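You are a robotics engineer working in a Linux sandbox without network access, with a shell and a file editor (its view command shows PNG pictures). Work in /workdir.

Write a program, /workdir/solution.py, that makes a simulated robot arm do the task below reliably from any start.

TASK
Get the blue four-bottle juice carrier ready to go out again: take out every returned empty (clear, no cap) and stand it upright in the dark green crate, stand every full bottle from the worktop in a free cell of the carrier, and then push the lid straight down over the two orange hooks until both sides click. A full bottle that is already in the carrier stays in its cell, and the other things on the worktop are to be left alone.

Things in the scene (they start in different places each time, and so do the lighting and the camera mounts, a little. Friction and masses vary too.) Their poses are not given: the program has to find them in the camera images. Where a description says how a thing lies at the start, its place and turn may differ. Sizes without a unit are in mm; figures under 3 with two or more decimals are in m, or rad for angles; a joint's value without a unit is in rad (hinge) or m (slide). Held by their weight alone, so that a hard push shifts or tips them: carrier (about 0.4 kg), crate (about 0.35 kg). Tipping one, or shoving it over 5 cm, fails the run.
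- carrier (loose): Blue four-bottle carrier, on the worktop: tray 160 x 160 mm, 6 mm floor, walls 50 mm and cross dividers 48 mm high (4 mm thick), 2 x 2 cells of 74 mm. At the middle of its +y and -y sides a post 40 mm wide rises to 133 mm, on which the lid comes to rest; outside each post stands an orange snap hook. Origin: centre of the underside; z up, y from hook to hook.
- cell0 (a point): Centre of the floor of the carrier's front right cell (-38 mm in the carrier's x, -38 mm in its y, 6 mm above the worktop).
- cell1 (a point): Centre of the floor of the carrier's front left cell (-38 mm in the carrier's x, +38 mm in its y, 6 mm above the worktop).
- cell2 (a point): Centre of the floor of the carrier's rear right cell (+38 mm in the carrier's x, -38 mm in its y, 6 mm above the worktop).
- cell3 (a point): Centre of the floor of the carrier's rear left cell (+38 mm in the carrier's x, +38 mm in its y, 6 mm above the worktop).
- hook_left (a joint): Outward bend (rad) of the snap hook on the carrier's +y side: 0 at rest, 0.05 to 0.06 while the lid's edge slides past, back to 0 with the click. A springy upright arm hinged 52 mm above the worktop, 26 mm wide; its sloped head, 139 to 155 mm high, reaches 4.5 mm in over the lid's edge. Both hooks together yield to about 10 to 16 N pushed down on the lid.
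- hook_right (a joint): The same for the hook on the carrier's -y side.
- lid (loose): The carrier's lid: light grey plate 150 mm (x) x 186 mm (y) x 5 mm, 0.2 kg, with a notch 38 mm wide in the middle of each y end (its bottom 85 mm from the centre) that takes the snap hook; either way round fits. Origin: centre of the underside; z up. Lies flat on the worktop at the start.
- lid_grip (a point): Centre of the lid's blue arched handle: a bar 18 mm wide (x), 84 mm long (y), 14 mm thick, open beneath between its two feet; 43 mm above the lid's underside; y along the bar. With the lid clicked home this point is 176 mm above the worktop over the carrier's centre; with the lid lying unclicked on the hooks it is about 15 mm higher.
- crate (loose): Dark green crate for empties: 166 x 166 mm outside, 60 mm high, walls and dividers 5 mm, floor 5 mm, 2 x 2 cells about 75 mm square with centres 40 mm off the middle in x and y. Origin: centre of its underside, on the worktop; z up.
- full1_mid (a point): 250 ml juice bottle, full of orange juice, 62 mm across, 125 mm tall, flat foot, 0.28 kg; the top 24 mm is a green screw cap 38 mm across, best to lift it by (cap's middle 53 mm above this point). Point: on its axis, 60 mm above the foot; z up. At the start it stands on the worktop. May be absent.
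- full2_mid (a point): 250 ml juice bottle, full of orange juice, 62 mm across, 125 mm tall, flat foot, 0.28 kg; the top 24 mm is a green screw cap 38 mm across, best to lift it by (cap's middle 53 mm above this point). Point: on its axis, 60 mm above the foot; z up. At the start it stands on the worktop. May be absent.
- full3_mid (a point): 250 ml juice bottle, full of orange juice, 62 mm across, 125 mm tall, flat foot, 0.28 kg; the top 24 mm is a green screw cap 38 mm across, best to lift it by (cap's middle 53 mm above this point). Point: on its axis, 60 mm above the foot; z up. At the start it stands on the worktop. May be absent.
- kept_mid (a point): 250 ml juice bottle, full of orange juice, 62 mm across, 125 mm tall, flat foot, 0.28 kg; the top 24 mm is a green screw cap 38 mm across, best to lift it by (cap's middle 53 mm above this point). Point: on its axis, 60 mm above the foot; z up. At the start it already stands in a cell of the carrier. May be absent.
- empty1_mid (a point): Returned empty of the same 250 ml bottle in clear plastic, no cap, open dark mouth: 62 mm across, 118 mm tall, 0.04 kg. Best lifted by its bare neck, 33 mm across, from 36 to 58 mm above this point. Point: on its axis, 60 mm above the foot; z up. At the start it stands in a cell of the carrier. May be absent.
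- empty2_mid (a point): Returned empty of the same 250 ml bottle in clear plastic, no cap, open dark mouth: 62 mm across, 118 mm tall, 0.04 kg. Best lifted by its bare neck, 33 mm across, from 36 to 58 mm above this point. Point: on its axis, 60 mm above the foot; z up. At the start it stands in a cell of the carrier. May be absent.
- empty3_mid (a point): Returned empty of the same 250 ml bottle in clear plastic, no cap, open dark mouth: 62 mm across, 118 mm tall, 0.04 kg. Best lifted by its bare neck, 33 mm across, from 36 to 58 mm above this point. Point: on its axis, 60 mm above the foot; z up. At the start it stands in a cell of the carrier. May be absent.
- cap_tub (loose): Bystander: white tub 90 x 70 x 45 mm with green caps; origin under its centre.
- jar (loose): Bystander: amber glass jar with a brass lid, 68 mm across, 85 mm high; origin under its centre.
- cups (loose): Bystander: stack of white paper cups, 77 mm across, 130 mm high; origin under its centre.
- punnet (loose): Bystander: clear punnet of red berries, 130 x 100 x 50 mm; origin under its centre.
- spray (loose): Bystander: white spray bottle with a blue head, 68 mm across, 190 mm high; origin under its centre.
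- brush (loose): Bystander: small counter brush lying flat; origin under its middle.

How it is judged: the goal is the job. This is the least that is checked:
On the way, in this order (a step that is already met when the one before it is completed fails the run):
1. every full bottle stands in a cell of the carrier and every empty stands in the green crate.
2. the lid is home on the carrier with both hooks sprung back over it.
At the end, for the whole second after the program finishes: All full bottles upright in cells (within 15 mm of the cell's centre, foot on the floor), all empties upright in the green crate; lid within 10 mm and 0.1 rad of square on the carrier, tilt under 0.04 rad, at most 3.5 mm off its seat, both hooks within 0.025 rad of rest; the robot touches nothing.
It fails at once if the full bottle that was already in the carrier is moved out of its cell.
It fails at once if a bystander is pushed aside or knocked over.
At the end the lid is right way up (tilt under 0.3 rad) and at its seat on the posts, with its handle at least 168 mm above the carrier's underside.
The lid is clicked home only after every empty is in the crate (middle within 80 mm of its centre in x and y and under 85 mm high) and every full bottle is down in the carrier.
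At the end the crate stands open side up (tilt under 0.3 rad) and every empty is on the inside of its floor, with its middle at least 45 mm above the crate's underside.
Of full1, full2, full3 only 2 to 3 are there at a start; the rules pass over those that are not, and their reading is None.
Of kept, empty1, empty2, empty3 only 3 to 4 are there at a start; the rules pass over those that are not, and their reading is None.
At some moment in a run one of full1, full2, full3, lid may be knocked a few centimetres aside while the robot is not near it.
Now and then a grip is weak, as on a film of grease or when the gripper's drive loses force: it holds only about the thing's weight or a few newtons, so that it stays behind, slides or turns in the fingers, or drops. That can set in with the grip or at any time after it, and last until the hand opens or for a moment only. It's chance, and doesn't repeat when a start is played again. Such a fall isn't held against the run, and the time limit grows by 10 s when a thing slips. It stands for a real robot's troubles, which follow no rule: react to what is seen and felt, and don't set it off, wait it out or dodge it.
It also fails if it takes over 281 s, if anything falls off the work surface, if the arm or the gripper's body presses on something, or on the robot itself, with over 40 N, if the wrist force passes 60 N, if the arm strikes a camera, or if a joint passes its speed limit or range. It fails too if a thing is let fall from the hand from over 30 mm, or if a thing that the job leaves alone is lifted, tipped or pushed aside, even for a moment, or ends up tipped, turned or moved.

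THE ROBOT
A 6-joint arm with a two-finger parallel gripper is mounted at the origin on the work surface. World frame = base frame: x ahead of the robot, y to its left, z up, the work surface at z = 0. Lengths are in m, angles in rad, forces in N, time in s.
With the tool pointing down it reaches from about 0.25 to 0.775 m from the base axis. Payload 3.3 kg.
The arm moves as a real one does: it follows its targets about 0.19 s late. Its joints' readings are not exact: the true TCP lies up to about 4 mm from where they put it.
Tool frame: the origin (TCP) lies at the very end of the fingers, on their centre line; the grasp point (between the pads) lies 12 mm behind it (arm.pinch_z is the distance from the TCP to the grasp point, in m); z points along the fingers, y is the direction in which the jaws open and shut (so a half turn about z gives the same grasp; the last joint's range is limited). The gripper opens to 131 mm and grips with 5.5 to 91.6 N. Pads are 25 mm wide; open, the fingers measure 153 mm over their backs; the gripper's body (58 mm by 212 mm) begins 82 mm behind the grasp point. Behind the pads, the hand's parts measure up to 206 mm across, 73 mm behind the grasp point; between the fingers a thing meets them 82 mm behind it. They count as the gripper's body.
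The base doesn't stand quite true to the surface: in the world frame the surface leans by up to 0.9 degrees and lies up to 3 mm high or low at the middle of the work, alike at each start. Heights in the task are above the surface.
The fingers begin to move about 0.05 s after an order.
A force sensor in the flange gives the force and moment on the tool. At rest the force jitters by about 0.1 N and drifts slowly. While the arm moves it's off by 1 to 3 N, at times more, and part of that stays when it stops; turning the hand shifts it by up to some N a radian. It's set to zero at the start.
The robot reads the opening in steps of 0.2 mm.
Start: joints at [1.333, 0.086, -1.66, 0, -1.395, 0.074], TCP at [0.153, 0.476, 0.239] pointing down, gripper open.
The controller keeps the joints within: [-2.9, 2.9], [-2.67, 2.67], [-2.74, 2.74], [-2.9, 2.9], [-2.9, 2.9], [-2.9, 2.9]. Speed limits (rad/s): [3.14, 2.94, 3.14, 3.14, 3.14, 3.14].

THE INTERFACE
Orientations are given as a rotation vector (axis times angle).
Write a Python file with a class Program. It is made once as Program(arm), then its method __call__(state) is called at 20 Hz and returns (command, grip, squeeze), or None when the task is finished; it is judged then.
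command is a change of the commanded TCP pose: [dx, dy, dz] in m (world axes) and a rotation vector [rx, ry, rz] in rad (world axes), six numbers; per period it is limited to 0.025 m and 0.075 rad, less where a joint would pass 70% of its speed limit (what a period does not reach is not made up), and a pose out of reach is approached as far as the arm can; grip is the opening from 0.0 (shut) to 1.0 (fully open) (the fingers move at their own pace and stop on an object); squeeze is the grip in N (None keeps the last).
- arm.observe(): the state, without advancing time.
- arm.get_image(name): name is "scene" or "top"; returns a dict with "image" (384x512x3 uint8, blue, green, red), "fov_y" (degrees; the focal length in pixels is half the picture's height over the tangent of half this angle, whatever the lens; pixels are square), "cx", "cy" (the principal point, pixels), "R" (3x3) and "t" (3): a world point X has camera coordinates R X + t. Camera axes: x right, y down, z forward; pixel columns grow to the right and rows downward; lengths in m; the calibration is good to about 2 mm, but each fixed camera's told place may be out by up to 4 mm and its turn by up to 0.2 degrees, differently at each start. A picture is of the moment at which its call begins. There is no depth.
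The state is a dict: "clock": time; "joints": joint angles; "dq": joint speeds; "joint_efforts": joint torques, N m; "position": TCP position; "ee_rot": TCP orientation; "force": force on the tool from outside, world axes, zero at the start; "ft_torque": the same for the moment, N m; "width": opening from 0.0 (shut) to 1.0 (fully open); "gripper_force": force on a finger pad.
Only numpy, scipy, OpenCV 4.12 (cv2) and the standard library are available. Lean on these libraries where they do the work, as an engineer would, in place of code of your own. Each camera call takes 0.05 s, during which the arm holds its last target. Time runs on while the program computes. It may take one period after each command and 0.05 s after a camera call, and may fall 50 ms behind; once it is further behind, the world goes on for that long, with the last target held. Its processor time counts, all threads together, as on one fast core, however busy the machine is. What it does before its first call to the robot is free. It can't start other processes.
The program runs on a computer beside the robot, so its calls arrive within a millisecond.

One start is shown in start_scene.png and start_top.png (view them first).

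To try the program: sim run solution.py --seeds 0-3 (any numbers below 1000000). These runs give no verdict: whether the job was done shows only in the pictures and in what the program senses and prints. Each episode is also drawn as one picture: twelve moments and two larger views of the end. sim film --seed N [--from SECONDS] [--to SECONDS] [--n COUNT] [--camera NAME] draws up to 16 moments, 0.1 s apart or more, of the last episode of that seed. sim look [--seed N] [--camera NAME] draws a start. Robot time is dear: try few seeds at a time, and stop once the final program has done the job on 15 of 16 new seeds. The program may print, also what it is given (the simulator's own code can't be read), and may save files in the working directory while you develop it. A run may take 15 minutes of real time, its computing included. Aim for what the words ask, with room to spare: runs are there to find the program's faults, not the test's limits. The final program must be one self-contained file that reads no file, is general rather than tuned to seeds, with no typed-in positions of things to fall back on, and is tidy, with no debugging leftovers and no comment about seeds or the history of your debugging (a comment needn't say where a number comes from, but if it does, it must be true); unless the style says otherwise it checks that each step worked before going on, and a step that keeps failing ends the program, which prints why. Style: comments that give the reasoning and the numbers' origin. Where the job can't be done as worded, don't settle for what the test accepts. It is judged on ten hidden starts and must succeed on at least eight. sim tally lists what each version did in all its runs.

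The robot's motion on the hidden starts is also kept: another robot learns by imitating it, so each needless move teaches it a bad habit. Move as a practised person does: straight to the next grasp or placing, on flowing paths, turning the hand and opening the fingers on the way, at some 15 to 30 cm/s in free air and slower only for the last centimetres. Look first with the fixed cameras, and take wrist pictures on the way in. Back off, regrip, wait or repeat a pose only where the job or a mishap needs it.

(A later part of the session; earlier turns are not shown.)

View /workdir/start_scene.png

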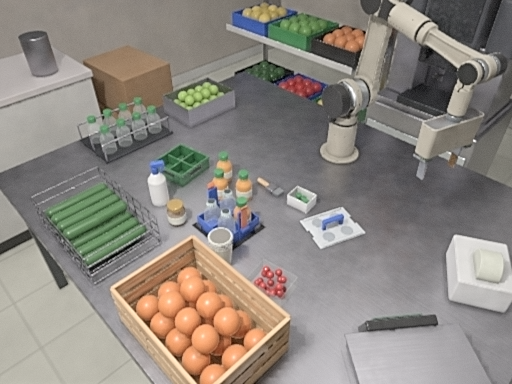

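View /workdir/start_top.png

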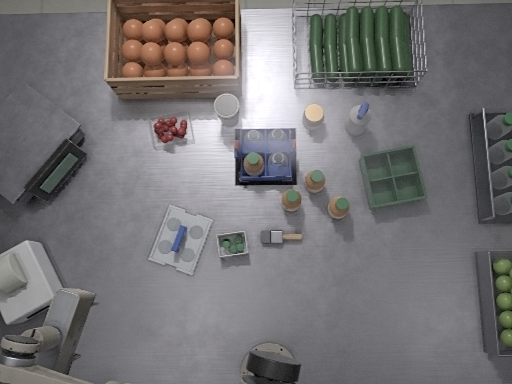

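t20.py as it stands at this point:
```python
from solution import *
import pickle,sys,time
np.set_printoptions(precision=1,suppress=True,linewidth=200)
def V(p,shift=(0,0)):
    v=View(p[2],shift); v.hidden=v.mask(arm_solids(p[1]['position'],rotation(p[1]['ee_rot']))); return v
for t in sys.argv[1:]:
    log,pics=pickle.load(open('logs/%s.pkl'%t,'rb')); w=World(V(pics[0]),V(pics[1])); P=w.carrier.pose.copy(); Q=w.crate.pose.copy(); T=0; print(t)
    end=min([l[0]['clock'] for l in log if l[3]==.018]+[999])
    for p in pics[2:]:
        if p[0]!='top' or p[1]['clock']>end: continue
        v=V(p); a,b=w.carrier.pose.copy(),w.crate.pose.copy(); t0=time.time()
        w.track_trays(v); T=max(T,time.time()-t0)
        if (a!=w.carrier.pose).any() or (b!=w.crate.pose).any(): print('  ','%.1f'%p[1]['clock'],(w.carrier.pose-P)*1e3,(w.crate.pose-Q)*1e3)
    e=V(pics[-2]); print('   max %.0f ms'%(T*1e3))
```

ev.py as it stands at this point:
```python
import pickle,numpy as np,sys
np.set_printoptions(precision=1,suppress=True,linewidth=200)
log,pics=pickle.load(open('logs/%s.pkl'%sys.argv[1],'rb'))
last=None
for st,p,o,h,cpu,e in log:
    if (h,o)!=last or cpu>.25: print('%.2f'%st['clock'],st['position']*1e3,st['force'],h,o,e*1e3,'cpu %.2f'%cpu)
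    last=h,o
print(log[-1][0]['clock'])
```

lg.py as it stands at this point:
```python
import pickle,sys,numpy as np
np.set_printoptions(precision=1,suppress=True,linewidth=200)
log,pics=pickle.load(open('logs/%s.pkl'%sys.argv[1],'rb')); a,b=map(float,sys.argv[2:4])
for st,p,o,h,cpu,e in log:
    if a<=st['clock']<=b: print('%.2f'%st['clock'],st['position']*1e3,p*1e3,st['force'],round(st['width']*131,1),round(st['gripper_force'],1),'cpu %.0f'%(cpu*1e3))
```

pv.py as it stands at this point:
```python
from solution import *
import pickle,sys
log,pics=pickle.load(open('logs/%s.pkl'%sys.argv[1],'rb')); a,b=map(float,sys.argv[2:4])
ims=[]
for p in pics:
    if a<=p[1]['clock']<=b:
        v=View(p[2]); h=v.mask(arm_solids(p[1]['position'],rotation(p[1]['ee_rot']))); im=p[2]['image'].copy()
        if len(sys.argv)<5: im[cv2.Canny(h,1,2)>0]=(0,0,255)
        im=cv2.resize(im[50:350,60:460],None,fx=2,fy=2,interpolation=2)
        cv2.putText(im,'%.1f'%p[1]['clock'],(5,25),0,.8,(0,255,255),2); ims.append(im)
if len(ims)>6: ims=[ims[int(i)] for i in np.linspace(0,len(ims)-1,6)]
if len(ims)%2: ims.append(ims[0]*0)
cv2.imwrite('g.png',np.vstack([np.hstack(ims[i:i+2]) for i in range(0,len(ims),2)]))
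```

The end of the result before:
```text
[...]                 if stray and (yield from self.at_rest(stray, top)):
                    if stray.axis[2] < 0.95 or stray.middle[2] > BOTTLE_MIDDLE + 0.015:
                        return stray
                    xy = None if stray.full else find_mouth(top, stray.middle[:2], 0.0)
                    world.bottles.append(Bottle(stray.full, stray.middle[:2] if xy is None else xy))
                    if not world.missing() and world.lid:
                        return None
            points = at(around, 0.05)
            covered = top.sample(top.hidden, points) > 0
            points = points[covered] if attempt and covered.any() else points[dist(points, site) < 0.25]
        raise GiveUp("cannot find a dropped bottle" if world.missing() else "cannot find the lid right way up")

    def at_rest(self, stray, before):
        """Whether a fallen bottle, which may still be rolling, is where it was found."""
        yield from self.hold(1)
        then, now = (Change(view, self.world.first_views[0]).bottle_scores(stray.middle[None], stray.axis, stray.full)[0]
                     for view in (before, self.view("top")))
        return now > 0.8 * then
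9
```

```bash
cd /workdir && python t20.py s18; python ev.py s18 | sed -n 1,14p; python lg.py s18 45.3 46.0; python lg.py s7 44.3 44.9; python lg.py s18 4.15 4.6; python pv.py s18 10 17
```

View /workdir/g.png

```text
s18
   10.6 [ -5.6  -8.8 -44.4] [0. 0. 0.]
   12.1 [ -5.8  -8.2 -47.8] [0. 0. 0.]
   max 25 ms
0.00 [153.3 475.7 238.1] [0. 0. 0.] None 0.06 [1.4 2.4 0. ] cpu 0.34
4.14 [ 489.4 -231.2  105.4] [ 0.   0.1 -0.1] None 0.0 [2.2 2.7 0. ] cpu 0.00
4.39 [ 489.8 -231.4  104. ] [-0.3 -0.5  4.3] 0.038 0.0 [2.2 2.7 0. ] cpu 0.01
4.54 [ 489.7 -231.4  104. ] [-0.1 -0.2  0.8] None 0.052 [2.2 2.7 0. ] cpu 0.00
5.04 [ 489.2 -231.2  103. ] [-0.3 -0.8 -0.3] None 0.0 [2.2 2.7 0. ] cpu 0.00
5.24 [ 489.2 -231.2  103. ] [ 0.4 -1.   0.3] 0.038 0.0 [2.2 2.7 0. ] cpu 0.00
9.04 [689.3 106.6 112.4] [ 0.1 -0.5 -3. ] None 0.06 [0.3 2.3 0. ] cpu 0.00
13.59 [532.4 273.2 220.4] [ 0.1 -0.8  0.6] None 0.06 [1.2 1.9 0. ] cpu 2.49
19.23 [592.3  43.6 112.8] [-0.2 -0.4 -0.3] None 0.0 [1.1 2.  0. ] cpu 0.00
19.53 [592.9  43.4 111.2] [-0.1 -1.   2.8] 0.033 0.0 [0.9 2.  0. ] cpu 0.00
22.83 [612.  271.3 112.2] [-0.1 -0.3 -0.5] None 0.06 [0.9 2.  0. ] cpu 0.00
24.93 [611.4 118.8 112.9] [ 1.4 -0.2 -0.4] None 0.0 [1. 2. 0.] cpu 0.00
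25.23 [611.9 118.8 111.6] [0.3 0.4 3.3] 0.033 0.0 [1.  1.9 0. ] cpu 0.01
28.48 [531.8 268.8 112.2] [ 0.4 -0.7 -1. ] None 0.06 [1.  1.9 0. ] cpu 0.00
45.33 [ 537.9 -402.2   31.6] [ 537.5 -402.6   28.8] [3.6 1.  0.7] 70.0 0.0 cpu 0
45.38 [ 537.9 -402.3   30.9] [ 537.5 -402.6   28.8] [3.4 0.9 0. ] 70.0 0.0 cpu 30
45.48 [ 538.  -402.4   30.4] [ 537.5 -402.6   28.8] [ 3.2  1.  -0. ] 55.6 0.0 cpu 0
45.53 [ 538.1 -402.5   30.3] [ 537.5 -402.6   28.8] [ 3.5  1.  -0.1] 44.7 0.0 cpu 0
45.58 [ 538.  -402.4   30.1] [ 537.5 -402.6   28.8] [ 3.4  1.2 -0.1] 33.3 0.0 cpu 0
45.63 [ 538.  -402.4   29.9] [ 537.5 -402.6   28.8] [3.3 1.  0.1] 21.6 0.0 cpu 0
45.68 [ 537.9 -402.4   29.9] [ 537.5 -402.6   28.8] [2.6 1.4 4.1] 17.7 40.0 cpu 0
45.73 [ 537.9 -402.4   29.9] [ 537.5 -402.6   29.1] [2.8 1.6 3.8] 17.7 40.0 cpu 5
45.78 [ 537.9 -402.4   29.9] [ 537.5 -402.6   30. ] [2.9 1.7 3.7] 17.7 40.0 cpu 0
45.83 [ 537.9 -402.4   29.9] [ 537.5 -402.6   28.8] [3.5 1.3 1.5] 17.9 23.8 cpu 0
45.88 [ 537.9 -402.4   29.9] [ 537.5 -402.6   28.8] [3.5 1.3 1.6] 17.9 18.7 cpu 0
45.93 [ 537.9 -402.4   29.8] [ 537.5 -402.6   28.8] [3.2 1.  0.6] 22.9 0.0 cpu 0
45.98 [ 537.8 -402.3   29.6] [ 537.5 -402.6   28.8] [2.9 1.3 0.3] 28.8 0.0 cpu 0
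44.38 [380.3 452.7  34.4] [380.  452.1  32.8] [0.4 0.  0.8] 55.6 0.0 cpu 0
44.42 [380.3 452.7  34.2] [380.  452.1  32.8] [-0.   0.4  1.1] 44.7 0.0 cpu 0
44.48 [380.3 452.7  34.1] [380.  452.1  32.8] [0.1 0.1 1.1] 33.3 0.0 cpu 0
44.52 [380.1 452.7  33.9] [380.  452.1  32.8] [-1.8  1.   3.5] 21.6 3.7 cpu 0
44.58 [380.2 452.7  33.8] [380.  452.1  32.8] [ 0.2 -0.4  4.4] 17.7 40.0 cpu 0
44.62 [380.2 452.7  33.8] [380.  452.1  33.1] [ 0.1 -0.2  4.4] 17.7 40.0 cpu 8
44.67 [380.2 452.7  33.8] [380.  452.1  34. ] [-0.  -0.2  4.4] 17.7 40.0 cpu 0
44.73 [380.2 452.7  33.8] [380.  452.1  32.8] [0.4 0.6 1.8] 17.9 22.5 cpu 0
44.77 [380.2 452.7  33.8] [380.  452.1  32.8] [0.3 0.7 1. ] 17.9 9.6 cpu 0
44.83 [380.2 452.7  33.8] [380.  452.1  32.8] [0.1 0.4 0.6] 22.9 0.0 cpu 0
44.88 [380.2 452.6  33.7] [380.  452.1  32.8] [-0.   0.4  0.4] 28.8 0.0 cpu 0
4.19 [ 489.5 -231.3  104.8] [ 489.3 -231.5  102.6] [ 0.3 -0.3 -0.7] 60.0 0.0 cpu 26
4.29 [ 489.7 -231.3  104.2] [ 489.3 -231.5  102.6] [-0.5 -0.8  0.3] 45.6 0.0 cpu 0
4.34 [ 489.8 -231.3  104.1] [ 489.3 -231.5  102.6] [-1.1 -0.4  2.6] 37.5 16.1 cpu 0
4.39 [ 489.8 -231.4  104. ] [ 489.3 -231.5  102.9] [-0.3 -0.5  4.3] 37.3 16.0 cpu 7
4.44 [ 489.8 -231.4  104. ] [ 489.3 -231.5  103.8] [ 0.  -0.4  4.9] 37.3 16.0 cpu 0
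4.49 [ 489.8 -231.4  104. ] [ 489.3 -231.5  106. ] [ 0.3 -0.2  5.5] 37.3 16.0 cpu 0
4.54 [ 489.7 -231.4  104. ] [ 489.3 -231.5  102.6] [-0.1 -0.2  0.8] 37.5 12.3 cpu 1
4.59 [ 489.7 -231.4  104. ] [ 489.3 -231.5  102.6] [ 0.4 -0.5  0.7] 37.7 7.2 cpu 0
```

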